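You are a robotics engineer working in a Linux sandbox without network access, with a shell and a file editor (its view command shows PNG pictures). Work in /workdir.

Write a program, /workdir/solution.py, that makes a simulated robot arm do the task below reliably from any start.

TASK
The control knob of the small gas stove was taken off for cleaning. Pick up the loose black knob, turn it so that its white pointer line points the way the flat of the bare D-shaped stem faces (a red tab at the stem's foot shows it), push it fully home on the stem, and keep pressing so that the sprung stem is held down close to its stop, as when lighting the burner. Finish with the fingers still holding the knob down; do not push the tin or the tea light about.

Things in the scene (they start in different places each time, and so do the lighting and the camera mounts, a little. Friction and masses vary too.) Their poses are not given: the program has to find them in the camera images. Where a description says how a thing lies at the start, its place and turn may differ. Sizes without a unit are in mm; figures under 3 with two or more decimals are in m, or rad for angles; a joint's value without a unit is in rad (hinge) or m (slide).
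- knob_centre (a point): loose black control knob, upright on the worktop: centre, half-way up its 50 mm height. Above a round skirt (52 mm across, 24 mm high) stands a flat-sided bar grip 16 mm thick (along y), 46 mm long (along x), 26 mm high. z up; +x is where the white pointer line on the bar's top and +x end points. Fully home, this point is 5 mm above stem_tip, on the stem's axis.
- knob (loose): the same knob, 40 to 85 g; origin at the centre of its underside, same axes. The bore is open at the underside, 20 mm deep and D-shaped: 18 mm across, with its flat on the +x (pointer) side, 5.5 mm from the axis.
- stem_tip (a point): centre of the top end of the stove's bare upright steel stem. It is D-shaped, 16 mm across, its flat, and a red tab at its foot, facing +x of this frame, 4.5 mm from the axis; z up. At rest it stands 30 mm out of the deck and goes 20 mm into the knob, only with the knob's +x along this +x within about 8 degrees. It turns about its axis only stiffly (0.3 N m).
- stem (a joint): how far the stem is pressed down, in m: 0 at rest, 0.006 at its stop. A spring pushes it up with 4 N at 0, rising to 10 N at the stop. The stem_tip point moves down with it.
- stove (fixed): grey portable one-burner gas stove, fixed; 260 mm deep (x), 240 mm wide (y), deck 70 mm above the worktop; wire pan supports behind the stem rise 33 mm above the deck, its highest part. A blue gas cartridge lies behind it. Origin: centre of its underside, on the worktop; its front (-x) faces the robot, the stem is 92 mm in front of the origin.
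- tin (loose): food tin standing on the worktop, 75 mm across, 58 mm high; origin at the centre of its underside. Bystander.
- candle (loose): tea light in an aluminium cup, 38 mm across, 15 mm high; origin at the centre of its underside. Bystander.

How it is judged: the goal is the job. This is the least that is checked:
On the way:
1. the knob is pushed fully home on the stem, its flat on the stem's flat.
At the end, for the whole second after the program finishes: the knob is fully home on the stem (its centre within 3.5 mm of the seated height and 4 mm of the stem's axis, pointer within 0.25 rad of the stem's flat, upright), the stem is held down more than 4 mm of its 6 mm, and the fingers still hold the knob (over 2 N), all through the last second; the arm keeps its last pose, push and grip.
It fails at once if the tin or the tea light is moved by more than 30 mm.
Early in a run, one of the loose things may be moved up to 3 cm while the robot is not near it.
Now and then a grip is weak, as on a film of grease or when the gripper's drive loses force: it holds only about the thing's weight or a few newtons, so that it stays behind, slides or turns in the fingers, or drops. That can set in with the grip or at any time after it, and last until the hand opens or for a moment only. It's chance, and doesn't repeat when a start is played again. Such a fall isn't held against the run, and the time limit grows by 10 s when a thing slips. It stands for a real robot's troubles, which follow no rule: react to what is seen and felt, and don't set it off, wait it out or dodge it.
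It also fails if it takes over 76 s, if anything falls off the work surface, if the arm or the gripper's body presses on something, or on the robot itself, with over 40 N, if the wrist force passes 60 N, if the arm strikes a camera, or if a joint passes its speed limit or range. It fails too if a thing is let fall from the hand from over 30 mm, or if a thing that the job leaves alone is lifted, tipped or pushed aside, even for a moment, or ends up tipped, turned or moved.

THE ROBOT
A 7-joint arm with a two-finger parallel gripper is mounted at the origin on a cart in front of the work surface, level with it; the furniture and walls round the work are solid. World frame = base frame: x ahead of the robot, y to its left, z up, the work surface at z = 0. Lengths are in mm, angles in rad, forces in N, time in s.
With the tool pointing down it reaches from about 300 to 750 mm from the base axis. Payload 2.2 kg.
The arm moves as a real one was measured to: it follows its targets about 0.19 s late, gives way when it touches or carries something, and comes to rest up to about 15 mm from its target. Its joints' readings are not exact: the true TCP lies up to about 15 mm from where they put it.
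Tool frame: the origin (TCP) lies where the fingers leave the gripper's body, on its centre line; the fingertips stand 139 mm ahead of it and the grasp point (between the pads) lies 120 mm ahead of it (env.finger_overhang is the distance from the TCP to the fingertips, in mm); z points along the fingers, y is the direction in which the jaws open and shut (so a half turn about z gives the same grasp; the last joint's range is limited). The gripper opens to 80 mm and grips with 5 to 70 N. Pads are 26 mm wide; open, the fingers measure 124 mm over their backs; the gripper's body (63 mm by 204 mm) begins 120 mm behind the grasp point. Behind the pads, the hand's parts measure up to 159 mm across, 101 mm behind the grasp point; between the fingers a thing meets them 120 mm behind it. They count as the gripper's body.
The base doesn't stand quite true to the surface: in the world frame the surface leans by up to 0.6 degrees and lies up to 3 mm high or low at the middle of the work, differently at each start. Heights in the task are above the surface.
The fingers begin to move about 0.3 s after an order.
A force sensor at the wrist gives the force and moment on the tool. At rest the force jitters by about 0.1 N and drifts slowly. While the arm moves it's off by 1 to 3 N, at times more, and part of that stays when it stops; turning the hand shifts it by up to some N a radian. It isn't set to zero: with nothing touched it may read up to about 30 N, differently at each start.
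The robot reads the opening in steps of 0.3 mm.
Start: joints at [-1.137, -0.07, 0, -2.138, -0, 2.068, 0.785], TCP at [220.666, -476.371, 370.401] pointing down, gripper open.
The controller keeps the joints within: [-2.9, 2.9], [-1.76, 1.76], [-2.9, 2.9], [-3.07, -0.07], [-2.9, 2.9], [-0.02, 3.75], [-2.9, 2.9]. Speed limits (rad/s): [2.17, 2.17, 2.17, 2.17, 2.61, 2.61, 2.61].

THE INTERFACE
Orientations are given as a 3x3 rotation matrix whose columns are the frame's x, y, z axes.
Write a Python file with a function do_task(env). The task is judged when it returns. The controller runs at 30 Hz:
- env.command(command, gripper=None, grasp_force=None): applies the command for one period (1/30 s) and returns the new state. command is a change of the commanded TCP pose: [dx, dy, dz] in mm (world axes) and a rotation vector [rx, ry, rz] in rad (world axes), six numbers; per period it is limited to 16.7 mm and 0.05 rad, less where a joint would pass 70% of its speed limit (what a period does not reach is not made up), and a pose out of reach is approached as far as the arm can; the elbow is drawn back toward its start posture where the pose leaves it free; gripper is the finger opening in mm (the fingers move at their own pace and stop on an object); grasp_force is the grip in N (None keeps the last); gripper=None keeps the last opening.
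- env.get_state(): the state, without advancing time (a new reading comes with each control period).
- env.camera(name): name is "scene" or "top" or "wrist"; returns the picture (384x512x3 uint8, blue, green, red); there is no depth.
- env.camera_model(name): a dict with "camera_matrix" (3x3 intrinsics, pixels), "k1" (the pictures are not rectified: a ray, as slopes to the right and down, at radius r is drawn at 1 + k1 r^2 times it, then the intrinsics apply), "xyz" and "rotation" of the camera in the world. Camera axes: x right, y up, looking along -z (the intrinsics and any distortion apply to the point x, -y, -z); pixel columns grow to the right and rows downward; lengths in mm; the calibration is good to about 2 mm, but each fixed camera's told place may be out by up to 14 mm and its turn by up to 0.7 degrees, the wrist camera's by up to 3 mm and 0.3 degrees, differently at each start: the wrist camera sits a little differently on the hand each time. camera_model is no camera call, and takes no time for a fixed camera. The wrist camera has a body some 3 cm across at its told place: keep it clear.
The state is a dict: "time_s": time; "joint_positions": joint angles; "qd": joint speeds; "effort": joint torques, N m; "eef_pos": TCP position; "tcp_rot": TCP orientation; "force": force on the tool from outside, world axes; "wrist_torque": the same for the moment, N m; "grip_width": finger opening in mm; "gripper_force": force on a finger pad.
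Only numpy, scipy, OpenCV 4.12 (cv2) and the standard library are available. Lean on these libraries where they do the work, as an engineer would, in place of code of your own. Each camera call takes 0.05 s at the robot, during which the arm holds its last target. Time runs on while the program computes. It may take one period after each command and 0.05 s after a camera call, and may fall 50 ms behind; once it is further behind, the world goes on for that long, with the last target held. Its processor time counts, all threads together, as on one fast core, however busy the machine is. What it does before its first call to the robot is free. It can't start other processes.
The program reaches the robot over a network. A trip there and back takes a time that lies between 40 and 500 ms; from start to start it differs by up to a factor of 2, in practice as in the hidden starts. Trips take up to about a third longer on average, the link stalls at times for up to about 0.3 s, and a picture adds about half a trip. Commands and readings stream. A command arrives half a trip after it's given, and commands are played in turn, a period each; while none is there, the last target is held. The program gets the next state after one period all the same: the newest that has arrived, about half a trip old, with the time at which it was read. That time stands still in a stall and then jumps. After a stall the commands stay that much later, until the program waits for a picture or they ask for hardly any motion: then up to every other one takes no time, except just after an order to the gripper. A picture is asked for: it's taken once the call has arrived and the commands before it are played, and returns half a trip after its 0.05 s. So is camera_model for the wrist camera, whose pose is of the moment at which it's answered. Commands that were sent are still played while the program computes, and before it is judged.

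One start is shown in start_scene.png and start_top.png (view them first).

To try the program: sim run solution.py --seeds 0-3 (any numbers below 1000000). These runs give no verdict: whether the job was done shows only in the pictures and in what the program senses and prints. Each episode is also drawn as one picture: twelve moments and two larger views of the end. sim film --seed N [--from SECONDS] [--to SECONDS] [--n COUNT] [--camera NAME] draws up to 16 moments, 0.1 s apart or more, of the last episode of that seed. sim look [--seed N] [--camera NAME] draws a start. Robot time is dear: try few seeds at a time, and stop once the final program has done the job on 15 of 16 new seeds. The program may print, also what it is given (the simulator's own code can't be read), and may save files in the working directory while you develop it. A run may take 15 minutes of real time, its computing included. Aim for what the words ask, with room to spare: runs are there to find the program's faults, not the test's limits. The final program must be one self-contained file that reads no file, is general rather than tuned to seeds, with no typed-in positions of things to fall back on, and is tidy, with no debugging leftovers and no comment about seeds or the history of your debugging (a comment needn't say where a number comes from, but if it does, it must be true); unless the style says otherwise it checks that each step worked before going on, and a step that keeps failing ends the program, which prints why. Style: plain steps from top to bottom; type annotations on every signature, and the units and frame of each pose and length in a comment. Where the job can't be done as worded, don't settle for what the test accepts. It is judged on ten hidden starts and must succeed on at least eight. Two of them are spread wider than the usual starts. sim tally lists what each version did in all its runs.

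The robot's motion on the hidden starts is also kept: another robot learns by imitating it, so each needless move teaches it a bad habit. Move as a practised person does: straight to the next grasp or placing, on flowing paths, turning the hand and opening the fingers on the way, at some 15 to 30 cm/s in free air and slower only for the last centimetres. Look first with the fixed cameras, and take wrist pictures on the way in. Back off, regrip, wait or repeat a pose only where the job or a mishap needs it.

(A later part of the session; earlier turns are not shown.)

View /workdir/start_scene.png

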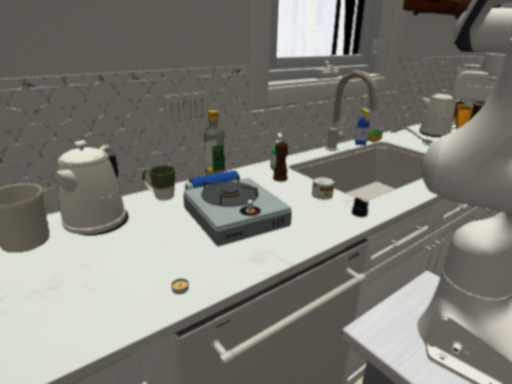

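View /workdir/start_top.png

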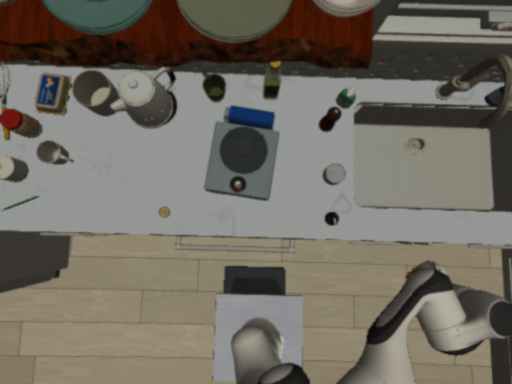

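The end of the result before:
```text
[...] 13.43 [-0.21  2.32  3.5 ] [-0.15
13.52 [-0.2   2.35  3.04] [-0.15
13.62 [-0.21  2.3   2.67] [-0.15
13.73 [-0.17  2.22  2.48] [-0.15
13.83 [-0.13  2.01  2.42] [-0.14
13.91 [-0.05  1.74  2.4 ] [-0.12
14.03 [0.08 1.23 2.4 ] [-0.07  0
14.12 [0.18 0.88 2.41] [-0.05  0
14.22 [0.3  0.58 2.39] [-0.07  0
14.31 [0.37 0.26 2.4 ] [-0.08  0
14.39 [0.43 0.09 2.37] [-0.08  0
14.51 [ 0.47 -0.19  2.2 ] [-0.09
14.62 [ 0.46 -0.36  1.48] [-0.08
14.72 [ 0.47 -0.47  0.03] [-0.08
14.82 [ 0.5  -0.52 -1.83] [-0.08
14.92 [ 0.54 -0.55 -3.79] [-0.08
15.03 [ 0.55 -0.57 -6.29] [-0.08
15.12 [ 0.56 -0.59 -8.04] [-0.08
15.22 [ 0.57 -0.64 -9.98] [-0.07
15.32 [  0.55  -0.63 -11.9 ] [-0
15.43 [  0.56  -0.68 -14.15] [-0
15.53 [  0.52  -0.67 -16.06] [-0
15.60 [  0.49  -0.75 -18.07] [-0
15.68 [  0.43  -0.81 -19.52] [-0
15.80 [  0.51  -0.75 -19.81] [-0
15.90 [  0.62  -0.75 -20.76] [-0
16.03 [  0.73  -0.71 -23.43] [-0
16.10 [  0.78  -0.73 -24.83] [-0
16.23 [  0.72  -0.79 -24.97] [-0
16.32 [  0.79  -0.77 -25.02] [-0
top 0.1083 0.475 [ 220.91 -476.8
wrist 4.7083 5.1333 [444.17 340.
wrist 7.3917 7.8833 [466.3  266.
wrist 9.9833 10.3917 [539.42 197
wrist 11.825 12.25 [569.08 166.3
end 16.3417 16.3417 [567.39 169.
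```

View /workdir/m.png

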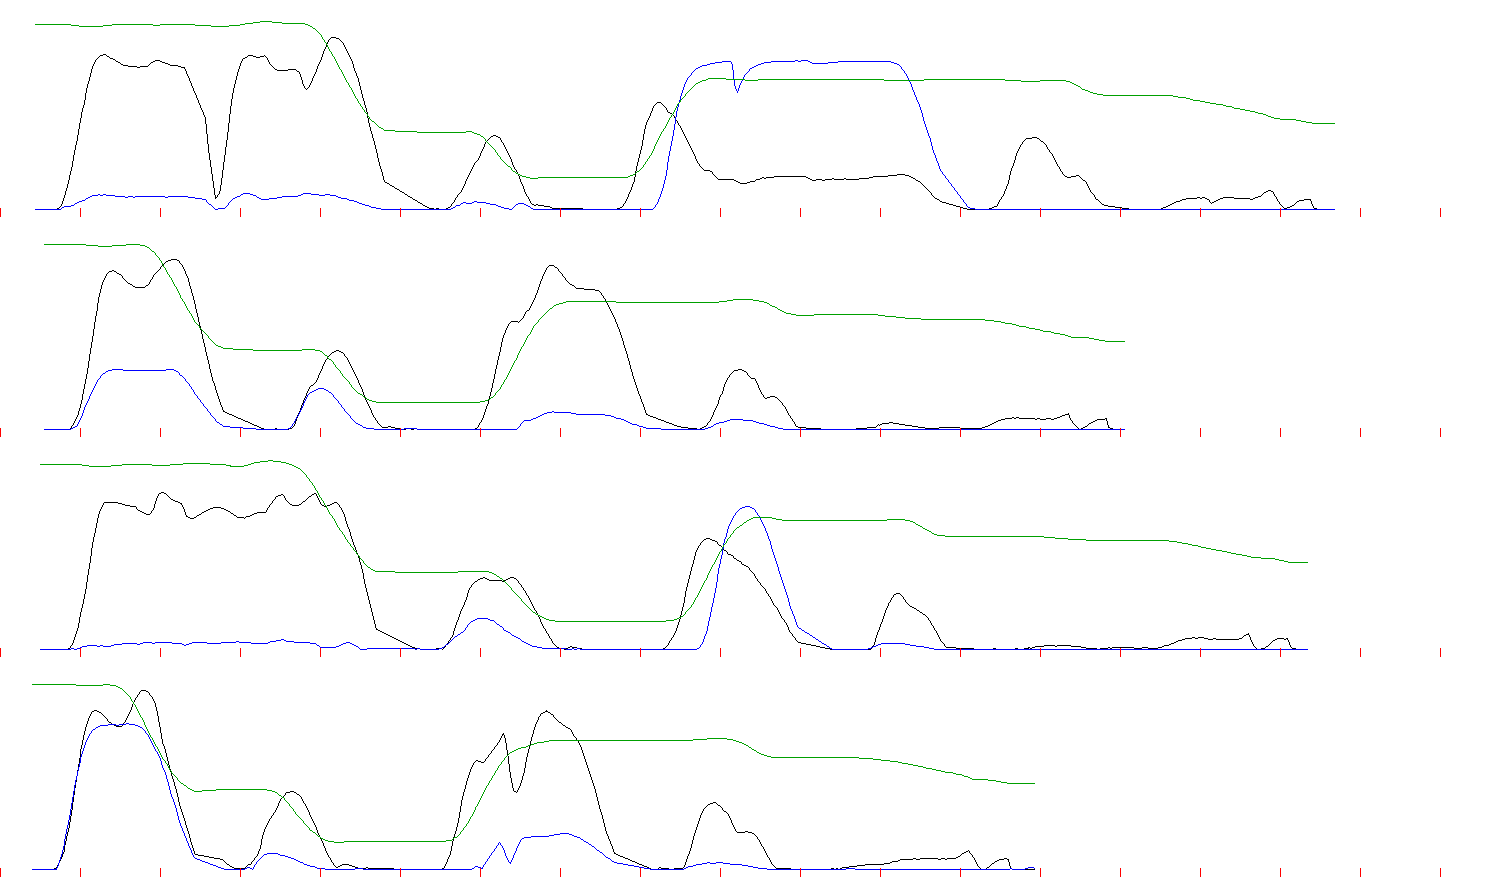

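```bash
cd /workdir && cat -n solution.py | sed -n 1,400p
```

```bash
cd /workdir && cat -n solution.py | sed -n 400,800p; cat dev/rec.py; sim tally
```

```text
     1	"""Pick up the stove's loose knob, fit it on the D-shaped stem and hold it pressed down.
     2	
     3	The overhead camera gives rough poses; wrist pictures on the way in give exact ones. The last
     4	picture shows the stem's dial from straight above, so errors in the joints' readings cancel.
     5	
     6	Units: lengths in mm, angles in rad, forces in N, times in s, unless a comment says otherwise.
     7	World frame: the robot's base, z up.
     8	Hand frame: origin between the fingertips, x toward the wrist camera, z back toward the wrist
     9	(so z is up when the fingers point down).
    10	Knob frame: origin at the centre of its underside (the bore's mouth), x along the pointer, z up.
    11	A pose is [x, y, z, yaw, pitch]: an origin, a turn about z, then a turn about the turned y.
    12	Throughout, `knob`, `dial` and `stem` (its tip at rest, x toward the flat) are world poses,
    13	and `held` is the knob's pose in the hand frame.
    14	"""
    15	from collections import deque
    16	from dataclasses import dataclass, replace
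    17	from typing import Any, Callable, Optional
    18	
    19	import cv2
    20	import numpy as np
    21	from scipy.interpolate import CubicHermiteSpline
    22	from scipy.ndimage import gaussian_filter1d
    23	from scipy.optimize import least_squares
    24	from scipy.spatial.transform import Rotation
    25	
    26	Array = np.ndarray
    27	
    28	# The knob (mm, knob frame).
    29	KNOB_HEIGHT, SKIRT_HEIGHT, BORE_DEPTH = 50.0, 24.0, 20.0
    30	SKIRT_PROFILE = ((25.9, 0.0), (25.7, 6.0), (24.2, 21.0), (22.5, 24.0))  # radius, height
    31	BAR_LENGTH, BAR_THICKNESS = 46.0, 16.0
    32	LINE_START, LINE_END, LINE_HALF_WIDTH = -0.2, 22.0, 3.0  # the white line on the bar's top
    33	KNOB_WEIGHT = 0.6  # N, typical
    34	
    35	# The stove (mm).
    36	DECK_HEIGHT = 70.0  # above the worktop
    37	DIAL_RADIUS = 30.0  # the black disc on the deck round the stem
    38	STEM_HEIGHT, STEM_TRAVEL = 29.0, 6.0  # tip above the dial's face; travel to the stop
    39	TIP_RADIUS, TIP_FLAT = 6.8, 4.4  # the stem's end face inside its chamfer, from the axis
    40	
    41	# The robot.
    42	PERIOD = 1 / 30  # s
    43	OVERHANG = 139.0  # mm from the TCP to the fingertips
    44	YAW_OFFSET = 0.03  # rad by which the hand is turned further about its z than the joints' readings say
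    45	START_POSE = np.array([220.666, -476.371, 370.401 - OVERHANG, -1.137 + YAW_OFFSET, 0.0])  # hand in the world
    46	LINKS = ((0, 333, 0), (0, 0, -1), (0, 316, 1), (82.5, 0, 1), (-82.5, 384, -1), (0, 0, 1),
    47	         (88, 0, 1))  # modified Denavit-Hartenberg a (mm), d (mm), alpha (quarter turns)
    48	FLANGE, FLANGE_TO_TCP = 107.0, 66.0  # mm along the last joint's axis
    49	WRIST_ZERO = np.pi / 4  # the last joint's angle when the hand's x points away from the base
    50	WRIST_RANGE = 2.72  # rad of the last joint that are used either way
    51	JOINT_SPEED = 0.6 * np.array([2.17, 2.17, 2.17, 2.17, 2.61, 2.61, 2.61])  # rad/s that are used
    52	EDGE_BIAS = 0.2  # pixels by which light spreads into dark in a wrist picture
    53	
    54	# A spring-and-friction model of how the arm follows its target.
    55	JOINT_SPRING = np.diag([40.0, 30.0, 50.0, 25.0, 35.0, 25.0, 10.0])  # N m/rad
    56	FLANGE_SPRING = np.diag([4e-4] * 3 + [15.0] * 3)  # N m/mm^2 (that is 0.4 N/mm), N m/rad
    57	JOINT_FRICTION = np.array([0.6, 0.98, 0.41, 0.75, 0.93, 0.75, 0.33])  # N m
    58	JOINT_LOAD = np.array([0.06, 0.0, 0.04, -0.58, 0.12, -0.13, 0.04])  # N m that the springs must carry
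    59	ELBOW_RETURN = 0.022  # share of the third joint's angle that the controller takes back per period
    60	LEAN_SPAN = 0.0015  # rad of wanted motion over which a joint's friction is taken up
    61	CATCH_UP = 0.02  # share of the hand's error that counts as wanted motion, per period
    62	PUSH_STIFFNESS = 0.6  # N per mm that the hand is held above its target
    63	REPLY_PERIODS = 12  # from a command until its effect shows in the readings
    64	
    65	# The plan.
    66	REACH = (300.0, 790.0)  # mm from the base axis within which things are looked for
    67	TRAVEL_SPEED, CLIMB_SPEED, NEAR_SPEED = 260.0, 180.0, 130.0  # mm/s; the last is for the final centimetres
    68	TURN_SPEED = 1.35  # rad/s
    69	RAMPS = (0.4, 0.8)  # s to speed up and to stop; the long stop keeps the hand from overshooting
    70	OPENING = 40.0  # mm between the fingers on the way to a grasp
    71	GRIP_FORCE, WEAK_GRIP, PRESS_FORCE = 45.0, 15.0, 16.0  # N
    72	GRASP_HEIGHT = SKIRT_HEIGHT + 6.0  # mm, fingertips above the knob's origin
    73	KNOB_LOOK = np.array([-38.0, 0.0, 100.0])  # mm, fingertips from the knob's origin, hand axes
    74	WIDE_LOOK = np.array([-55.0, 0.0, 185.0])  # mm, fingertips from a point on the worktop, hand axes
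    75	STEM_LOOK = np.array([-62.0, 0.0, 28.0])  # mm, bore's mouth from the stem's tip, x along the way in
    76	HOVER = 9.0  # mm, bore's mouth above the stem's tip for the last picture
    77	# Where the bore is aimed in each try (mm from the stem's axis, stem axes); there is more room toward the flat.
    78	AIMS = ((0.4, 0.0), (1.0, 0.0), (0.5, 1.3), (0.5, -1.3), (-0.8, 0.0), (2.0, 0.0))
    79	PICK_UPS = 4  # tries
    80	
    81	
    82	class Failure(Exception):
    83	    """The job cannot go on."""
    84	
    85	
    86	class Mishap(Exception):
    87	    """The knob is not properly in the hand, and has to be found and picked up again."""
    88	
    89	
    90	# ---------------------------------------------------------------- geometry
    91	
    92	def wrap(angle: float) -> float:
    93	    """The same angle within half a turn of zero."""
    94	    return (angle + np.pi) % (2 * np.pi) - np.pi
    95	
    96	
    97	def axes(yaw: float, pitch: float = 0.0) -> Array:
    98	    """Rotation matrix of a pose."""
    99	    cy, sy, cp, sp = np.cos(yaw), np.sin(yaw), np.cos(pitch), np.sin(pitch)
   100	    return np.array([[cy * cp, -sy, cy * sp], [sy * cp, cy, sy * sp], [-sp, 0.0, cp]])
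   101	
   102	
   103	def place(pose: Array, points: Array) -> Array:
   104	    """Points of a body's own frame in the frame that its pose is given in."""
   105	    return points @ axes(pose[3], pose[4]).T + pose[:3]
   106	
   107	
   108	def raised(pose: Array, height: float) -> Array:
   109	    """The pose moved along z by `height` mm."""
   110	    return pose + [0, 0, height, 0, 0]
   111	
   112	
   113	def circle(radius: float, height: float = 0.0, count: int = 90) -> Array:
   114	    """Points round the z axis, anticlockwise from +x."""
   115	    angle = np.linspace(0, 2 * np.pi, count, endpoint=False)
   116	    return np.c_[radius * np.cos(angle), radius * np.sin(angle), np.full(count, height)]
   117	
   118	
   119	def kinematics(joints: Array, beyond_flange: float = FLANGE_TO_TCP + OVERHANG) -> tuple[Array, Array, Array]:
   120	    """World position of a point on the hand's axis (the fingertips unless told otherwise),
   121	    the hand's axes, and that point's Jacobian (mm/rad above rad/rad)."""
   122	    frame, origins, hinges = np.eye(4), [], []
   123	    for (a, d, quarter), angle in zip(LINKS, joints):
   124	        ca, sa, c, s = 1 - abs(quarter), quarter, np.cos(angle), np.sin(angle)
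   125	        frame = frame @ np.array([[c, -s, 0, a], [s * ca, c * ca, -sa, -d * sa],
   126	                                  [s * sa, c * sa, ca, d * ca], [0, 0, 0, 1]])
   127	        origins.append(frame[:3, 3])
   128	        hinges.append(frame[:3, 2])
   129	    point = frame[:3, 3] + (FLANGE + beyond_flange) * frame[:3, 2]
   130	    jacobian = np.vstack([np.cross(hinges, point - np.array(origins)).T, np.array(hinges).T])
   131	    return point, frame[:3, :3] @ axes(-WRIST_ZERO - YAW_OFFSET) * [1, -1, -1], jacobian
   132	
   133	
   134	# ---------------------------------------------------------------- seeing
   135	
   136	@dataclass
   137	class View:
   138	    """A picture and its camera. Points and poses are in mm, in the frame of `xyz` and `rotation`."""
   139	    image: Array
   140	    camera_matrix: Array
   141	    k1: float
   142	    xyz: Array
   143	    rotation: Array
   144	
   145	    def project(self, points: Array) -> Array:
   146	        """Pixel (column, row) of each point."""
   147	        local = (points - self.xyz) @ self.rotation
   148	        slope = local[..., :2] * [-1, 1] / local[..., 2:]
   149	        slope = slope * (1 + self.k1 * np.sum(slope ** 2, axis=-1, keepdims=True))
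   150	        return slope * np.diag(self.camera_matrix)[:2] + self.camera_matrix[:2, 2]
   151	
   152	    def colours(self, points: Array) -> Array:
   153	        """Blue, green and red seen at a two-dimensional array of points."""
   154	        return sample(self.image.astype(np.float32), self.project(points))
   155	
   156	    def moved(self, origin: Array, rotation: Array) -> "View":
   157	        """The same view in an outer frame, given the present frame's origin and axes there."""
   158	        return replace(self, xyz=origin + rotation @ self.xyz, rotation=rotation @ self.rotation)
   159	
   160	
   161	def sample(image: Array, pixels: Array) -> Array:
   162	    """An image's values at a two-dimensional array of fractional pixels."""
   163	    return cv2.remap(image, pixels.astype(np.float32), None, cv2.INTER_LINEAR, borderMode=cv2.BORDER_REPLICATE)
   164	
   165	
   166	def dark_discs(view: View, centre: Array, half_side: float, radius: float, cell: float = 2.0) -> list[Array]:
   167	    """Centres of dark discs in a level square about `centre`, clearest first; `cell` is the grid's pitch (mm)."""
   168	    steps = np.arange(-half_side - radius, half_side + radius, cell)
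   169	    grid = centre + np.stack([*np.meshgrid(steps, steps), np.zeros((len(steps),) * 2)], axis=-1)
   170	    shade = cv2.GaussianBlur(np.log(view.colours(grid)[..., 1] + 8), None, 2.0 / cell)
   171	    slope_y, slope_x = np.gradient(shade, cell)
   172	    scale = np.hypot(slope_x, slope_y) + 0.03
   173	    # The score is the share of a circle along which the picture gets lighter outward.
   174	    cells = int(radius / cell)
   175	    x, y = np.meshgrid(*[np.arange(-cells - 3, cells + 4) * cell] * 2)
   176	    distance = np.hypot(x, y) + 1e-9
   177	    rim = np.exp(-0.5 * ((distance - radius) / 2.0) ** 2)
   178	    rim /= rim.sum() * distance
   179	    score = cv2.filter2D(slope_x / scale, -1, rim * x) + cv2.filter2D(slope_y / scale, -1, rim * y)
   180	    peaks = (score == cv2.dilate(score, np.ones((cells | 1, cells | 1)))) & (score > 0.25)
   181	    return list(grid[peaks][np.argsort(-score[peaks])])
   182	
   183	
   184	def tab_direction(view: View, centre: Array) -> Optional[float]:
   185	    """Yaw of the red tab about a dial's centre; None if there is no tab."""
   186	    rings = np.stack([circle(radius, 1.0, 180) for radius in np.arange(14.0, 23.0)])
   187	    colours = view.colours(centre + rings)
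   188	    redness = np.clip(colours[..., 2] - 1.6 * colours[..., :2].max(axis=-1) - 4, 0, None)
   189	    if np.count_nonzero(redness) < 12:
   190	        return None
   191	    x, y, _ = np.tensordot(redness, rings, 2)
   192	    return float(np.arctan2(y, x))
   193	
   194	
   195	def rough_knob(view: View, origin: Array) -> Array:
   196	    """Pose of an upright knob at `origin`, turned to where its white line shows."""
   197	    rings = np.stack([circle(radius, KNOB_HEIGHT, 72) for radius in np.arange(4.0, 15.0)])
   198	    brightness = view.colours(origin + rings)[..., 0].min(axis=0)
   199	    return np.r_[origin, np.argmax(gaussian_filter1d(brightness, 2, mode="wrap")) * 2 * np.pi / 72, 0.0]
   200	
   201	
   202	def survey(view: View) -> tuple[Optional[Array], Optional[Array]]:
   203	    """Rough world poses of the knob and the stem from the overhead picture: the dial has a red tab, the knob none."""
   204	    knob = stem = None
   205	    for spot in dark_discs(view, np.array([REACH[1] / 2, 0.0, KNOB_HEIGHT / 3]), 600.0, 27.0, 3.0):
   206	        if not REACH[0] < np.hypot(*spot[:2]) < REACH[1]:
   207	            continue
   208	        on_deck = spot + (view.xyz - spot) * (DECK_HEIGHT - spot[2]) / (view.xyz[2] - spot[2])
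   209	        flat = tab_direction(view, on_deck)
   210	        if flat is not None and stem is None:
   211	            stem = raised(np.r_[on_deck, flat, 0.0], STEM_HEIGHT)
   212	        elif flat is None and knob is None:
   213	            knob = rough_knob(view, np.r_[spot[:2], 0.0])
   214	    return knob, stem
   215	
   216	
   217	# An outline gives, for a pose, points of the body's own frame that lie on a visible edge,
   218	# and for each the direction in the picture from the edge's dark side to its light side.
   219	Outline = Callable[[View, Array], tuple[Array, Array]]
   220	LINE_ALONG = np.linspace(LINE_START + 2, LINE_END - 2, 12)  # mm, x of points on the white line's sides
   221	LINE_ACROSS = np.linspace(-1.5, 1.5, 5)  # mm, y of points on its inner end
   222	LINE_POINTS = 2 * len(LINE_ALONG) + len(LINE_ACROSS)
   223	
   224	
   225	def outward(pixels: Array) -> Array:
   226	    """Outward normals along a convex loop of pixels."""
   227	    along = np.roll(pixels, -1, axis=0) - np.roll(pixels, 1, axis=0)
   228	    normals = along[:, ::-1] * [1, -1] / np.linalg.norm(along, axis=1, keepdims=True)
   229	    return normals * np.sign(np.sum(normals * (pixels - pixels.mean(axis=0)), axis=1, keepdims=True))
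   230	
   231	
   232	def dial_outline(view: View, pose: Array) -> tuple[Array, Array]:
   233	    """The dial's rim against the deck."""
   234	    points = circle(DIAL_RADIUS)
   235	    return points, outward(view.project(place(pose, points)))
   236	
   237	
   238	def near_dial_outline(view: View, pose: Array) -> tuple[Array, Array]:
   239	    """The part of the dial's rim on the camera's side, which a knob above the stem leaves in sight."""
   240	    points, normals = dial_outline(view, pose)
   241	    toward = (view.xyz - pose[:3]) @ axes(pose[3]) * [1, 1, 0]
   242	    near = points @ toward > 0.15 * DIAL_RADIUS * np.linalg.norm(toward)
   243	    return points[near], normals[near]
   244	
   245	
   246	def tip_outline(view: View, pose: Array) -> tuple[Array, Array]:
   247	    """The stem's bright D-shaped end."""
   248	    points = circle(TIP_RADIUS, count=48)
   249	    points[:, 0] = np.minimum(points[:, 0], TIP_FLAT)
   250	    return points, -outward(view.project(place(pose, points)))
   251	
   252	
   253	def knob_outline(view: View, pose: Array) -> tuple[Array, Array]:
   254	    """The skirt's silhouette where the bar does not hide it, then LINE_POINTS on the white line's edges."""
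   255	    skirt = np.vstack([circle(radius, height) for radius, height in SKIRT_PROFILE])
   256	    pixels = view.project(place(pose, skirt))
   257	    rim = cv2.convexHull(pixels.astype(np.float32), returnPoints=False)[:, 0]
   258	    corners = np.array([[x * BAR_LENGTH / 2, y * BAR_THICKNESS / 2, z]
   259	                        for x in (-1, 1) for y in (-1, 1) for z in (SKIRT_HEIGHT, KNOB_HEIGHT)])
   260	    bar = cv2.convexHull(view.project(place(pose, corners)).astype(np.float32))
   261	    clear = np.array([cv2.pointPolygonTest(bar, tuple(pixel), True) < -1.5 for pixel in pixels[rim]])
   262	    points, normals = [skirt[rim][clear]], [outward(pixels[rim])[clear]]
   263	    for x, y, inward in ((LINE_ALONG, LINE_HALF_WIDTH, (0, -1, 0)), (LINE_ALONG, -LINE_HALF_WIDTH, (0, 1, 0)),
   264	                         (LINE_START, LINE_ACROSS, (1, 0, 0))):
   265	        edge = np.stack(np.broadcast_arrays(x, y, KNOB_HEIGHT), axis=1)
   266	        step = view.project(place(pose, edge + inward)) - view.project(place(pose, edge))
   267	        points.append(edge)
   268	        normals.append(step / np.linalg.norm(step, axis=1, keepdims=True))
   269	    return np.vstack(points), np.vstack(normals)
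   270	
   271	
   272	def find_edges(view: View, pixels: Array, normals: Array, reach: float) -> tuple[Array, Array]:
   273	    """The steepest rise in blue within `reach` pixels along each normal, and whether it is a clear edge."""
   274	    offsets = np.arange(-reach - 1, reach + 1.1, 0.25)
   275	    lines = pixels[:, None] + normals[:, None] * offsets[:, None]
   276	    blue = sample(view.image[..., 0].astype(np.float32), lines)
   277	    rise = 4 * gaussian_filter1d(blue, 2.5, axis=1, order=1, mode="nearest")  # levels per pixel
   278	    rows, best = np.arange(len(pixels)), rise[:, 4:-4].argmax(axis=1) + 4
   279	    before, peak, after = (rise[rows, best + k] for k in (-1, 0, 1))
   280	    fraction = np.clip(0.5 * (after - before) / np.maximum(2 * peak - before - after, 1e-6), -1, 1)
   281	    return lines[rows, best] + normals * (0.25 * fraction[:, None] + EDGE_BIAS), peak > 5
   282	
   283	
   284	def fit(view: View, outline: Outline, guess: Array, spread: tuple[float, ...],
   285	        reaches: tuple[float, ...] = (6, 3, 2, 1.5)) -> tuple[Array, Array]:
   286	    """Move a pose until its outline lies on the picture's edges.
   287	
   288	    `spread` is how far each part of the guess may be out (0 keeps it) and, last, how far the body
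   289	    may roll about its own x. `reaches` is how far edges are looked for in each round (pixels).
   290	    Returns the pose and which of the outline's points matched.
   291	    """
   292	    basis = np.diag(spread)[:, np.nonzero(spread)[0]]
   293	
   294	    def drawn(shift: Array, points: Array) -> Array:
   295	        """Pixels of the body's points when the guess is shifted by so many spreads."""
   296	        change = basis @ shift
   297	        return view.project(place(guess + change[:5], points + np.cross([change[5], 0, 0], points)))
   298	
   299	    def misfit(shift: Array, points: Array, edges: Array, normals: Array) -> Array:
   300	        """Distances from the edges (pixels), then a light pull toward the guess."""
   301	        return np.r_[np.sum((drawn(shift, points) - edges) * normals, axis=1), 0.3 * shift]
   302	
   303	    best = np.zeros(basis.shape[1])
   304	    for reach in reaches:
   305	        points, normals = outline(view, guess + basis[:5] @ best)
   306	        edges, clear = find_edges(view, drawn(best, points), normals, reach)
   307	        if np.count_nonzero(clear) < 12:
   308	            return guess, np.zeros(len(points), bool)
   309	        best = least_squares(misfit, best, args=(points[clear], edges[clear], normals[clear]),
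   310	                             loss="cauchy", f_scale=reach / 5, max_nfev=12, ftol=1e-3).x
   311	    return guess + basis[:5] @ best, clear & (np.abs(misfit(best, points, edges, normals)[:len(points)]) < 0.7)
   312	
   313	
   314	def is_knob(view: View, pose: Array, matched: Array, skirt_share: float) -> bool:
   315	    """Whether the line is white all along, and most of its edges and the given share of the skirt matched."""
   316	    middle = np.stack(np.broadcast_arrays(LINE_ALONG[:, None], LINE_ACROSS, KNOB_HEIGHT), axis=-1)
   317	    white = view.colours(place(pose, middle))[..., 0].max(axis=1)
   318	    return bool(white.min() > 0.7 * white.max() and matched[-LINE_POINTS:].mean() > 0.6
   319	                and matched[:-LINE_POINTS].mean() > skirt_share)
   320	
   321	
   322	def find_knob(view: View, near: Array, half_side: float) -> Optional[Array]:
   323	    """World pose of the upright knob in a wrist picture, looked for round the world point `near`."""
   324	    middle = np.array([0, 0, SKIRT_HEIGHT / 2])
   325	    for spot in dark_discs(view, near + middle, half_side, SKIRT_PROFILE[0][0])[:3]:
   326	        knob, matched = fit(view, knob_outline, rough_knob(view, spot - middle), (10, 10, 20, 0.5, 0.02, 0.02))
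   327	        if is_knob(view, knob, matched, 0.55) and abs(knob[2] - near[2]) < 30:
   328	            return np.r_[knob[:4], 0.0]
   329	    return None
   330	
   331	
   332	def find_held_knob(view: View, held: Array) -> Optional[Array]:
   333	    """The knob's pose in the hand frame, from a view in that frame; it may have slid or swung from `held`."""
   334	    pinch = np.array([0, 0, (GRASP_HEIGHT + KNOB_HEIGHT) / 2])  # knob frame
   335	    best, most = None, 0.0
   336	    for slide in (0, 6, 12):
   337	        for swing in (0, 0.15, -0.15, 0.3, -0.3):
   338	            origin = place(held, pinch) - axes(held[3], held[4] + swing) @ pinch - [0, 0, slide]
   339	            pose, matched = fit(view, knob_outline, np.r_[origin, held[3], held[4] + swing], (5, 5, 5, 0.02, 0.1, 0.005))
   340	            if is_knob(view, pose, matched, 0.3) and matched.mean() > most:
   341	                best, most = pose, matched.mean()
   342	                if most > 0.58 and matched[-len(LINE_ACROSS):].mean() > 0.5:
   343	                    return best
   344	    return best
   345	
   346	
   347	def find_dial(view: View, stem: Array) -> tuple[Optional[Array], float]:
   348	    """World pose of the dial in a wrist picture, looked for round `stem`, and the share of its rim in sight."""
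   349	    for spot in dark_discs(view, raised(stem, -STEM_HEIGHT)[:3], 70.0, DIAL_RADIUS)[:3]:
   350	        dial, matched = fit(view, dial_outline, np.r_[spot, 0.0, 0.0], (10, 10, 20, 0, 0, 0))
   351	        flat = tab_direction(view, dial[:3])
   352	        if matched.mean() > 0.45 and flat is not None:
   353	            return np.r_[dial[:3], flat, 0.0], float(matched.mean())
   354	    return None, 0.0
   355	
   356	
   357	def find_tip(view: View, dial: Array) -> Array:
   358	    """World pose of the stem's tip, which may lean a little off the dial's centre."""
   359	    upright = raised(dial, STEM_HEIGHT)
   360	    stem, matched = fit(view, tip_outline, upright, (0.5, 0.5, 0, 0, 0, 0), (2, 1.5))
   361	    return stem if matched.mean() > 0.75 else upright
   362	
   363	
   364	# ---------------------------------------------------------------- moving
   365	
   366	def eased(time: float, duration: float) -> float:
   367	    """Share of a move done at `time`: a smooth start, steady speed, and a longer smooth stop."""
   368	    start, stop = np.array(RAMPS) * min(1.0, duration / sum(RAMPS))
   369	    time = min(max(time, 0.0), duration)
   370	
   371	    def ramped(span: float, ramp: float) -> float:
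   372	        """Way covered from rest within `span`, in seconds' worth of the top speed."""
   373	        return span - ramp / 2 if span > ramp else (span - ramp / np.pi * np.sin(np.pi * span / ramp)) / 2
   374	
   375	    whole = duration - (start + stop) / 2
   376	    return ramped(time, start) / whole if time < duration - stop else 1 - ramped(duration - time, stop) / whole
   377	
   378	
   379	def time_for(distance: float, speed: float) -> float:
   380	    """Duration of an eased move with the given top speed."""
   381	    cruise, ramps = abs(distance) / speed, sum(RAMPS) / 2
   382	    return cruise + ramps if cruise > ramps else max(2 * np.sqrt(cruise * ramps), 0.3)
   383	
   384	
   385	class Arm:
   386	    """Leads the hand through world poses, making up for the arm's sag and its joints' friction."""
   387	
   388	    def __init__(self, env: Any) -> None:
   389	        """Start from the robot's start pose and note where the wrist camera sits on the hand."""
   390	        self.env = env
   391	        self.pose = START_POSE.copy()  # where the hand is wanted, world
   392	        self.lean = np.zeros(7)  # which way each joint is being led, -1 to 1
   393	        self.lead = np.zeros(6)  # shift (mm) and rotation vector that overcome sag and friction, world axes
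   394	        self.target = raised(START_POSE, OVERHANG)[:3], axes(START_POSE[3])  # last sent TCP and hand axes, world
   395	        self.carrying = False  # while set, losing the knob interrupts any move
   396	        model = env.camera_model("wrist")
   397	        self.state = env.get_state()
   398	        self.lifts = deque([self.state["force"][2]], 5)  # the latest upward forces on the hand
   399	        self.speeds = deque([0.0], 3)  # the latest speeds (mm/s) of points up to 100 mm from the fingertips
   400	        to_hand = (self.state["tcp_rot"] * [1, -1, -1]).T
```

```text
   400	        to_hand = (self.state["tcp_rot"] * [1, -1, -1]).T
   401	        world_origin = [0, 0, OVERHANG] - to_hand @ self.state["eef_pos"]  # hand frame
   402	        self.camera = View(np.empty(0), **model).moved(world_origin, to_hand)
   403	
   404	    def hand(self) -> tuple[Array, Array]:
   405	        """The hand's origin and axes in the world, as last read."""
   406	        return kinematics(self.state["joint_positions"])[:2]
   407	
   408	    def in_world(self, point: Array) -> Array:
   409	        """A point of the hand frame in the world, as last read."""
   410	        origin, rotation = self.hand()
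   411	        return origin + rotation @ point
   412	
   413	    def lift(self) -> float:
   414	        """The upward force on the hand, smoothed; it includes the sensor's offset."""
   415	        return float(np.median(self.lifts))
   416	
   417	    def is_empty(self) -> bool:
   418	        """Whether the fingers have closed further than the bar would let them."""
   419	        return self.state["grip_width"] < BAR_THICKNESS - 6
   420	
   421	    def has_bar(self) -> bool:
   422	        """Whether the fingers stand as they do when closed on the bar."""
   423	        return not self.is_empty() and self.state["grip_width"] < BAR_THICKNESS + 2
   424	
   425	    def twist_to(self, pose: Array) -> Array:
   426	        """Shift (mm) and rotation vector from the wanted pose to another, world axes."""
   427	        change = pose - self.pose
   428	        return np.r_[change[:3], change[4] * axes(pose[3])[:, 1] + [0, 0, change[3]]]
   429	
   430	    def step(self, pose: Array, opening: Optional[float] = None, push: float = 0.0) -> None:
   431	        """One control period toward a world pose of the hand, pushing straight down with `push` (N).
   432	
   433	        `opening` (mm) is an order to the fingers.
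   434	        """
   435	        joints = self.state["joint_positions"]
   436	        origin, turned, jacobian = kinematics(joints)
   437	        inverse, at_flange = np.linalg.pinv(jacobian), kinematics(joints, 0.0)[2]
   438	        # Each joint is led the way it has to go next: along the path, and out of any error it is stuck in.
   439	        behind = np.r_[pose[:3] - origin, Rotation.from_matrix(axes(pose[3], pose[4]) @ turned.T).as_rotvec()]
   440	        elbow = -ELBOW_RETURN * joints[2] * (np.eye(7) - inverse @ jacobian)[:, 2]
   441	        self.lean = np.clip(self.lean + (inverse @ (self.twist_to(pose) + CATCH_UP * behind) + elbow) / LEAN_SPAN, -1, 1)
   442	        spring = JOINT_SPRING + at_flange.T @ FLANGE_SPRING @ at_flange
   443	        upward = KNOB_WEIGHT * self.has_bar() - push
   444	        torque = JOINT_FRICTION * self.lean + JOINT_LOAD + jacobian[2] / 1000 * upward  # N m
   445	        self.lead += 0.4 * (jacobian @ np.linalg.solve(spring, torque) - self.lead)
   446	
   447	        rotation = Rotation.from_rotvec(self.lead[3:]).as_matrix() @ axes(pose[3], pose[4])
   448	        tcp = pose[:3] + self.lead[:3] + OVERHANG * rotation[:, 2]
   449	        change = np.r_[tcp - self.target[0], Rotation.from_matrix(rotation @ self.target[1].T).as_rotvec()]
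   450	        self.state = self.env.command(change, gripper=opening, grasp_force=None if opening is None else GRIP_FORCE)
   451	        self.pose, self.target = pose.copy(), (tcp, rotation)
   452	        self.lifts.append(self.state["force"][2])
   453	        velocity = jacobian @ self.state["qd"]
   454	        self.speeds.append(np.linalg.norm(velocity[:3]) + 100 * np.linalg.norm(velocity[3:]))
   455	        if self.carrying and self.is_empty():
   456	            self.carrying = False
   457	            raise Mishap("the knob slipped out of the fingers")
   458	
   459	    def move(self, goal: Array, opening: Optional[float] = None, stagger: float = 0.0,
   460	             speed: float = TRAVEL_SPEED) -> None:
   461	        """One flowing move to a world pose. A rise starts `stagger` s before the rest; a descent ends that much after."""
   462	        start, change, free = self.pose.copy(), goal - self.pose, self.lift()
   463	        level = max(time_for(np.linalg.norm(change[:2]), speed), time_for(np.abs(change[3:]).max(), TURN_SPEED))
   464	        upright = time_for(change[2], min(speed, CLIMB_SPEED))
   465	        total = max(level + stagger, upright)
   466	        level_start, upright_start = (stagger, 0.0) if change[2] > 0 else (0.0, total - upright)
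   467	
   468	        def pose_at(time: float) -> Array:
   469	            """The hand's world pose at a time along the move."""
   470	            share = np.full(5, eased(time - level_start, total - stagger))
   471	            share[2] = eased(time - upright_start, upright)
   472	            return start + share * change
   473	
   474	        time = 0.0
   475	        while time < total:
   476	            inverse = np.linalg.pinv(kinematics(self.state["joint_positions"])[2])
   477	            haste = np.abs(inverse @ self.twist_to(pose_at(time + PERIOD))) / (JOINT_SPEED * PERIOD)
   478	            time += PERIOD / max(1.0, haste.max())
   479	            self.step(pose_at(time), opening)
   480	            opening = None
   481	            if not self.carrying and change[2] < 0 and self.lift() - free > 12:
   482	                raise Mishap("the fingers came down on something")
   483	
   484	    def wait(self, done: Callable[[], bool], opening: Optional[float] = None) -> None:
   485	        """Hold the pose, after any order to the fingers, until `done` says so or 1.5 s have passed."""
   486	        if opening is not None:
   487	            self.step(self.pose, opening)
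   488	        for _ in range(45):
   489	            if done():
   490	                return
   491	            self.step(self.pose)
   492	
   493	    def open(self) -> None:
   494	        """Let go of the bar."""
   495	        self.carrying = False
   496	        self.wait(lambda: self.state["grip_width"] > BAR_THICKNESS + 4, OPENING)
   497	
   498	    def settle(self, within: float, slower_than: float) -> None:
   499	        """Let the lagging hand come within so many mm of where it is wanted, and below a speed (mm/s)."""
   500	        self.wait(lambda: np.linalg.norm(self.hand()[0] - self.pose[:3]) < within and max(self.speeds) < slower_than)
   501	
   502	    def look(self) -> tuple[View, View]:
   503	        """A wrist picture, in the hand frame and in the world frame. The hand should be nearly at rest."""
   504	        before = self.state
   505	        in_hand = replace(self.camera, image=self.env.camera("wrist"))
   506	        self.state = after = self.env.get_state()
   507	        # The link's delays put the picture about six tenths of the way between the two readings.
   508	        span = max(after["time_s"] - before["time_s"], PERIOD)
   509	        path = CubicHermiteSpline([0, span], [before["joint_positions"], after["joint_positions"]],
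   510	                                  [before["qd"], after["qd"]])
   511	        return in_hand, in_hand.moved(*kinematics(path(0.62 * span))[:2])
   512	
   513	
   514	# ---------------------------------------------------------------- planning
   515	
   516	def middle_yaw(pose: Array) -> float:
   517	    """The hand's yaw above a world pose when the last joint is in the middle of its range."""
   518	    return float(np.arctan2(pose[1], pose[0]) + WRIST_ZERO)
   519	
   520	
   521	def fitting_yaw(stem: Array, pointer: float) -> float:
   522	    """The hand's world yaw that lays the pointer, given by its yaw in the hand, along the stem's flat."""
   523	    return middle_yaw(stem) + wrap(stem[3] - pointer - middle_yaw(stem))
   524	
   525	
   526	def choose_grasp(arm: Arm, knob: Array, stem: Array) -> tuple[float, float]:
   527	    """The hand's world yaw for the grasp and the pointer's yaw in the hand (0 or pi), for the least turning.
   528	
   529	    Where the wrist's range falls a little short of the bar, the closing fingers turn the knob the rest.
   530	    """
   531	    options = []
   532	    for half_turns in range(-3, 4):
   533	        square, pointer = wrap(knob[3]) + half_turns * np.pi, np.pi * (half_turns % 2)
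   534	        grasp = float(np.clip(square, middle_yaw(knob) - WRIST_RANGE, middle_yaw(knob) + WRIST_RANGE))
   535	        fitting = fitting_yaw(stem, pointer)
   536	        if abs(fitting - middle_yaw(stem)) < WRIST_RANGE - 0.08:
   537	            turning = abs(grasp - arm.pose[3]) + abs(fitting - grasp)
   538	            options.append((turning + 25 * abs(grasp - square), grasp, pointer))
   539	    return min(options)[1:]
   540	
   541	
   542	def hand_pose(knob: Array, held: Array) -> Array:
   543	    """World pose of the hand that holds the knob upright at the world pose `knob`."""
   544	    yaw, pitch = fitting_yaw(knob, held[3]), -held[4] * np.cos(held[3])
   545	    return np.r_[knob[:3] - axes(yaw, pitch) @ held[:3], yaw, pitch]
   546	
   547	
   548	def is_sound(held: Optional[Array]) -> bool:
   549	    """Whether the knob sits deep, central and straight enough in the fingers to be fitted."""
   550	    return held is not None and held[2] > -SKIRT_HEIGHT - 13 and abs(held[0]) < 14 and abs(held[4]) < 0.3
   551	
   552	
   553	# ---------------------------------------------------------------- the steps
   554	
   555	def approach_knob(arm: Arm, knob: Array, stem: Array) -> Array:
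   556	    """Bring the hand close above the roughly known knob and return its exact world pose."""
   557	    yaw, _ = choose_grasp(arm, knob, stem)
   558	    arm.move(np.r_[knob[:3] + axes(yaw) @ KNOB_LOOK, yaw, 0.0], OPENING, stagger=0.1)
   559	    arm.settle(14.0, 90.0)
   560	    seen = find_knob(arm.look()[1], knob[:3], 90.0)
   561	    if seen is None:
   562	        raise Mishap("the knob is not in clear sight")
   563	    return seen
   564	
   565	
   566	def grasp_knob(arm: Arm, knob: Array, stem: Array) -> Array:
   567	    """Take the knob by its bar and return its pose in the hand."""
   568	    yaw, pointer = choose_grasp(arm, knob, stem)
   569	    askew = abs(wrap(knob[3] - yaw - pointer))
   570	    arm.move(np.r_[raised(knob, GRASP_HEIGHT)[:3], yaw, 0.0], OPENING + 25 * askew, 0.3, NEAR_SPEED)
   571	    arm.wait(lambda: arm.state["grip_width"] < BAR_THICKNESS + 8, opening=0.0)
   572	    in_hand = arm.look()[0]
   573	    origin, rotation = arm.hand()
   574	    x, _, z = (knob[:3] - origin) @ rotation  # hand frame; the fingers centre the knob in y
   575	    held = None if arm.is_empty() else find_held_knob(in_hand, np.array([x, 0.0, z, pointer, 0.0]))
   576	    if not is_sound(held):
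   577	        raise Mishap("the fingers did not close squarely on the bar")
   578	    arm.carrying = True
   579	    return held
   580	
   581	
   582	def carry_to_stem(arm: Arm, stem: Array, held: Array) -> tuple[Array, Array, Optional[Array]]:
   583	    """Carry the knob to just short of the stem. Returns the dial, the stem and the knob in the hand as seen there."""
   584	    way_in, yaw = stem[:2] - arm.pose[:2], fitting_yaw(stem, held[3])
   585	    bearing = np.clip(wrap(np.arctan2(way_in[1], way_in[0]) - yaw), -0.9, 0.9)  # keeps the dial in front of the knob
   586	    beside = np.r_[axes(yaw + bearing) @ STEM_LOOK, 0.0, 0.0]  # from the stem, world axes
   587	    higher = 0.0  # mm
   588	    for _ in range(4):
   589	        arm.move(raised(hand_pose(stem + beside, held), higher), stagger=0.45)
   590	        arm.settle(12.0, 70.0)
   591	        in_hand, in_world = arm.look()
   592	        dial, in_sight = find_dial(in_world, stem)
   593	        if dial is None:
   594	            higher += 50.0
   595	            continue
   596	        stem, seen_held = find_tip(in_world, dial), find_held_knob(in_hand, held)
   597	        if (in_sight > 0.8 and not higher) or not is_sound(seen_held):
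   598	            return dial, stem, seen_held
   599	        held, higher = seen_held, 0.0
   600	    raise Failure("the wrist camera does not get a clear view of the stem")
   601	
   602	
   603	def set_down(arm: Arm, knob: Array, held: Array) -> None:
   604	    """Lower the knob onto the world place `knob` that it came from, until it is felt to stand."""
   605	    yaw = np.clip(arm.pose[3], middle_yaw(knob) - WRIST_RANGE, middle_yaw(knob) + WRIST_RANGE)
   606	    arm.move(np.r_[knob[:3] - axes(yaw) @ held[:3] + [0, 0, 25], yaw, 0.0], stagger=0.5)
   607	    free = arm.lift()
   608	    for _ in range(50):
   609	        if arm.lift() - free > 4:
   610	            return
   611	        arm.step(raised(arm.pose, -25 * PERIOD))
   612	
   613	
   614	def hover_over_stem(arm: Arm, dial: Array, stem: Array, held: Array) -> Array:
   615	    """Bring the bore over the stem and return the stem's world pose as seen from there."""
   616	    arm.move(hand_pose(raised(stem, HOVER), held), stagger=0.1, speed=NEAR_SPEED)
   617	    arm.carrying = False  # from here a knob that slips lands on the stem
   618	    arm.settle(7.0, 20.0)
   619	    seen, matched = fit(arm.look()[1], near_dial_outline, dial, (5, 5, 0.5, 0, 0, 0), (8, 4, 2, 1.5))
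   620	    return stem + seen - dial if matched.mean() > 0.6 else stem
   621	
   622	
   623	def press_on(arm: Arm, stem: Array, held: Array, free: float) -> bool:
   624	    """Lower the knob onto the stem and press it to the stop; False if it does not get there.
   625	
   626	    `free` is the upward force read with nothing touched.
   627	    """
   628	    at_tip = hand_pose(stem, held)
   629	    # All in mm, world axes, from `at_tip`: where the hand is wanted, and how low it has to be wanted to press.
   630	    side, height, trim = arm.pose[:2] - at_tip[:2], arm.pose[2] - at_tip[2], np.zeros(2)
   631	    stop = -BORE_DEPTH - STEM_TRAVEL
   632	    lowest = stop - PRESS_FORCE / PUSH_STIFFNESS
   633	    # The depth that proves the stem to be in the bore, even if the knob slides up until the fingers meet its skirt.
   634	    home = max(BORE_DEPTH + 1.5, STEM_TRAVEL + 5 - held[2] - SKIRT_HEIGHT)
   635	    speed, resting, lined_up = 0.0, 0, False
   636	    for tick in range(400):
   637	        *error, depth = stem[:3] - arm.in_world(held[:3])  # the stem's tip from the bore's mouth
   638	        push = arm.lift() - free
   639	        if arm.is_empty() or (push > 7 and depth < BORE_DEPTH - 3):
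   640	            return False
   641	        if resting > REPLY_PERIODS:
   642	            if push > PRESS_FORCE - 3.5 or depth > home + 20:
   643	                return bool(home < depth <= home + 20)
   644	            lowest -= (PRESS_FORCE - push) / PUSH_STIFFNESS
   645	        # Sink only to just above the stem until the bore is over it.
   646	        if tick > 2 * REPLY_PERIODS and depth < 0:
   647	            trim += 0.04 * np.array(error)
   648	        lined_up = lined_up or depth > 0 or np.hypot(*error) < 1.1 or tick > 90
   649	        if lined_up:
   650	            wanted = min(45.0 if depth > 7 else 20.0, 5 * max(height - lowest, 0))  # mm/s
   651	        else:
   652	            wanted = min(10.0, 3 * max(height - 2, 0))
   653	        speed += 0.3 * (wanted - speed)
   654	        side += 0.35 * (trim - side)
   655	        height -= speed * PERIOD
   656	        arm.step(at_tip + np.r_[side, max(height, stop), 0, 0], push=max(stop - height, 0) * PUSH_STIFFNESS)
   657	        resting = resting + 1 if height < lowest + 2 else 0
   658	    return False
   659	
   660	
   661	def regrip_on_stem(arm: Arm, stem: Array, held: Array) -> Array:
   662	    """Take a fresh hold of the knob where it sits on the stem, and return its pose in the hand."""
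   663	    held = np.array([0.0, held[1], -GRASP_HEIGHT, held[3], 0.0])
   664	    seated = hand_pose(raised(stem, -BORE_DEPTH), held)
   665	    if arm.pose[2] < seated[2]:
   666	        arm.move(np.r_[arm.pose[:2], seated[2], arm.pose[3:]])
   667	    arm.open()
   668	    arm.move(seated)
   669	    arm.wait(lambda: arm.is_empty() or (arm.has_bar() and arm.state["gripper_force"] > WEAK_GRIP), opening=0.0)
   670	    if arm.is_empty():
   671	        raise Mishap("the knob fell off the stem")
   672	    return held
   673	
   674	
   675	def fit_and_press(arm: Arm, knob: Array, stem: Array, held: Array) -> None:
   676	    """Take the knob from its place `knob` to the stem and end holding it down; updates `stem` as it is seen."""
   677	    for aim in AIMS:
   678	        dial, stem[:], seen_held = carry_to_stem(arm, stem, held)
   679	        if not is_sound(seen_held):
   680	            set_down(arm, knob, held)
   681	            raise Mishap("the knob shifted too far in the fingers and was set down")
   682	        held = seen_held
   683	        stem[:] = hover_over_stem(arm, dial, stem, held)
   684	        aimed = np.r_[place(stem, np.array([*aim, 0.0])), stem[3:]]
   685	        free = arm.lift()
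   686	        pressed = press_on(arm, aimed, held, free)
   687	        for _ in range(3):
   688	            if not (arm.is_empty() or (pressed and arm.state["gripper_force"] < WEAK_GRIP)):
   689	                break
   690	            print("The grip gave way on the stem; gripping again.")
   691	            held = regrip_on_stem(arm, stem, held)
   692	            pressed = press_on(arm, stem, held, free)
   693	        if pressed:
   694	            if arm.state["gripper_force"] < WEAK_GRIP:
   695	                raise Failure("the knob is held down, but the grip stays weak")
   696	            return
   697	        print("The knob did not go home on the stem; lifting it to look again.")
   698	        arm.carrying = True
   699	        arm.move(np.r_[arm.pose[:2], hand_pose(raised(stem, HOVER), held)[2], arm.pose[3:]])
   700	    raise Failure("the knob does not go onto the stem")
   701	
   702	
   703	def search_for_knob(arm: Arm, worktop: float) -> Array:
   704	    """Find the knob under the hand or, failing that, with the overhead camera; `worktop` is its world z."""
   705	    near = np.r_[arm.hand()[0][:2], worktop]  # world
   706	    if not arm.is_empty():
   707	        arm.open()
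   708	    for overhead in (False, True):
   709	        if overhead:
   710	            arm.move(START_POSE, stagger=0.3)
   711	            rough, _ = survey(View(arm.env.camera("top"), **arm.env.camera_model("top")))
   712	            if rough is None:
   713	                break
   714	            near[:2] = rough[:2]
   715	        arm.move(np.r_[near + axes(arm.pose[3]) @ WIDE_LOOK, arm.pose[3], 0.0], OPENING, stagger=0.3)
   716	        arm.settle(14.0, 90.0)
   717	        view = arm.look()[1]
   718	        for level in (0.0, DECK_HEIGHT):
   719	            knob = find_knob(view, near + [0, 0, level], 160.0)
   720	            if knob is not None:
   721	                return knob
   722	    raise Failure("the knob is nowhere to be seen standing upright")
   723	
   724	
   725	def put_knob_on(env: Any) -> None:
   726	    """The whole job."""
   727	    arm = Arm(env)
   728	    knob, stem = survey(View(env.camera("top"), **env.camera_model("top")))
   729	    if knob is None or stem is None:
   730	        raise Failure("the overhead camera does not show both the knob and the stem")
   731	    for attempt in range(PICK_UPS):
   732	        try:
   733	            if attempt:
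   734	                knob = search_for_knob(arm, stem[2] - STEM_HEIGHT - DECK_HEIGHT)
   735	            rough, knob = knob, approach_knob(arm, knob, stem)
   736	            if not attempt:
   737	                # The overhead camera is out by as much at the stem, unless the knob has been moved since.
   738	                stem[:3] += (knob - rough)[:3] * [0.7, 0.7, 1.0]
   739	            held = grasp_knob(arm, knob, stem)
   740	            fit_and_press(arm, knob, stem, held)
   741	            return
   742	        except Mishap as mishap:
   743	            print(f"Mishap: {mishap}.")
   744	    raise Failure(f"the knob was picked up {PICK_UPS} times in vain")
   745	
   746	
   747	def do_task(env: Any) -> None:
   748	    """Do the job and say how it ended."""
   749	    try:
   750	        put_knob_on(env)
   751	        print("Done: the knob is home on the stem and held down.")
   752	    except Failure as failure:
   753	        print(f"Stopped: {failure}.")

# ---- development recorder
import pickle as _pk, time as _tm, os as _os
_task = do_task
class _Rec:
    def __init__(s, env): s.env=env; s.log=[]; s.pics=[]; s.models={}; s.finger_overhang=env.finger_overhang; s.t=_tm.process_time(); s.cpu=[]
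    def _c(s): s.cpu.append(_tm.process_time()-s.t)
    def command(s,c,gripper=None,grasp_force=None):
        s._c(); r=s.env.command(c,gripper=gripper,grasp_force=grasp_force); s.log.append((np.array(c),gripper,r)); s.t=_tm.process_time(); return r
    def get_state(s): return s.env.get_state()
    def camera(s,n):
        a=s.env.get_state(); im=s.env.camera(n); s.pics.append((n,im,a,s.env.get_state(),len(s.log))); s.t=_tm.process_time(); return im
    def camera_model(s,n): s.models[n]=s.env.camera_model(n); return s.models[n]
_calls=[]
def _spy(name):
    f=globals()[name]
    def g(*a):
        r=f(*a); _calls.append((name,[vars(x) if isinstance(x,View) else (x.copy() if hasattr(x,'copy') else x) for x in a],r)); return r
    globals()[name]=g
for _n in ('survey','find_knob','find_dial','find_tip','find_held_knob'): _spy(_n)
def _step(name):
    f=globals()[name]
    def g(arm,*a):
        n0=len(arm.env.log); r=f(arm,*a); extra=''
        if name=='hover_over_stem': extra=('shift',(r-a[1])[:3],'err',r[:3]-arm.in_world(a[2][:3]))
        if name=='press_on': extra=('mouth',(arm.in_world(a[1][:3])-a[0][:3])@axes(a[0][3]),'push %.1f grip %.1f w %.1f'%(arm.lift()-a[2],arm.state['gripper_force'],arm.state['grip_width']),'q7 %.2f'%arm.state['joint_positions'][6])
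        if name=='press_on':
            M=np.array([(place(np.zeros(5),kinematics(x[2]['joint_positions'])[0]+kinematics(x[2]['joint_positions'])[1]@a[1][:3])-a[0][:3])@axes(a[0][3]) for x in arm.env.log[n0:]])
            extra+=('entry',M[np.argmax(M[:,2]<-1.5)][:2])
        if name=='grasp_knob': extra=('touch %.1f'%max(x[2]['gripper_force'] for x in arm.env.log[n0:] if x[2]['grip_width']>30),)
        if name=='approach_knob': extra=('rough',a[0])
        print('%.2f'%arm.state['time_s'],name,*([r] if not isinstance(r,tuple) else r[1:]),*extra); return r
    globals()[name]=g
for _n in ('approach_knob','grasp_knob','carry_to_stem','hover_over_stem','press_on','regrip_on_stem','search_for_knob','set_down'): _step(_n)
def do_task(env):
    np.set_printoptions(precision=2,suppress=True,linewidth=200)
    r=_Rec(env); _calls.clear()
    try: _task(r)
    finally:
        s=env.get_state(); im=env.camera('wrist'); r.pics.append(('end',im,s,s,len(r.log)))
        name='dev/runs/%d.pkl'%int(_tm.time()*1000%1e10); _os.makedirs('dev/runs',exist_ok=True)
        _pk.dump(dict(log=r.log,pics=r.pics,models=r.models,calls=_calls,cpu=r.cpu),open(name,'wb')); print('END',round(s['time_s'],2),name,'cpu',np.sort(r.cpu)[-3:],np.median(r.cpu))
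version 1, p0.py: 2 runs, on seeds 0-1; peak wrist force 0 N, highest fall 0 mm, largest shift of a thing to be left alone 0 mm
version 2, p1.py: 1 runs, on seeds 0; peak wrist force 1 N, highest fall 0 mm, largest shift of a thing to be left alone 0 mm
version 3, p2.py: 1 runs, on seeds 0; peak wrist force 15 N, highest fall 0 mm, largest shift of a thing to be left alone 0 mm
version 4, dbg.py: 1 runs, on seeds 0; peak wrist force 5 N, highest fall 0 mm, largest shift of a thing to be left alone 0 mm
version 5, dbg.py: 2 runs, on seeds 0-1; peak wrist force 19 N, highest fall 0 mm, largest shift of a thing to be left alone 0 mm
version 6, dbg.py: 1 runs, on seeds 1; peak wrist force 21 N, highest fall 0 mm, largest shift of a thing to be left alone 0 mm
version 7, dbg.py: 4 runs, on seeds 2-5; peak wrist force 24 N, highest fall 0 mm, largest shift of a thing to be left alone 0 mm
version 8, dbg.py: 6 runs, on seeds 3,6-10; peak wrist force 25 N, highest fall 0 mm, largest shift of a thing to be left alone 0 mm
version 9, dbg.py: 6 runs, on seeds 11-16; peak wrist force 25 N, highest fall 0 mm, largest shift of a thing to be left alone 0 mm
version 10, dbg.py: 6 runs, on seeds 17-22; peak wrist force 18 N, highest fall 0 mm, largest shift of a thing to be left alone 0 mm
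The program as it stands hasn't run.
```

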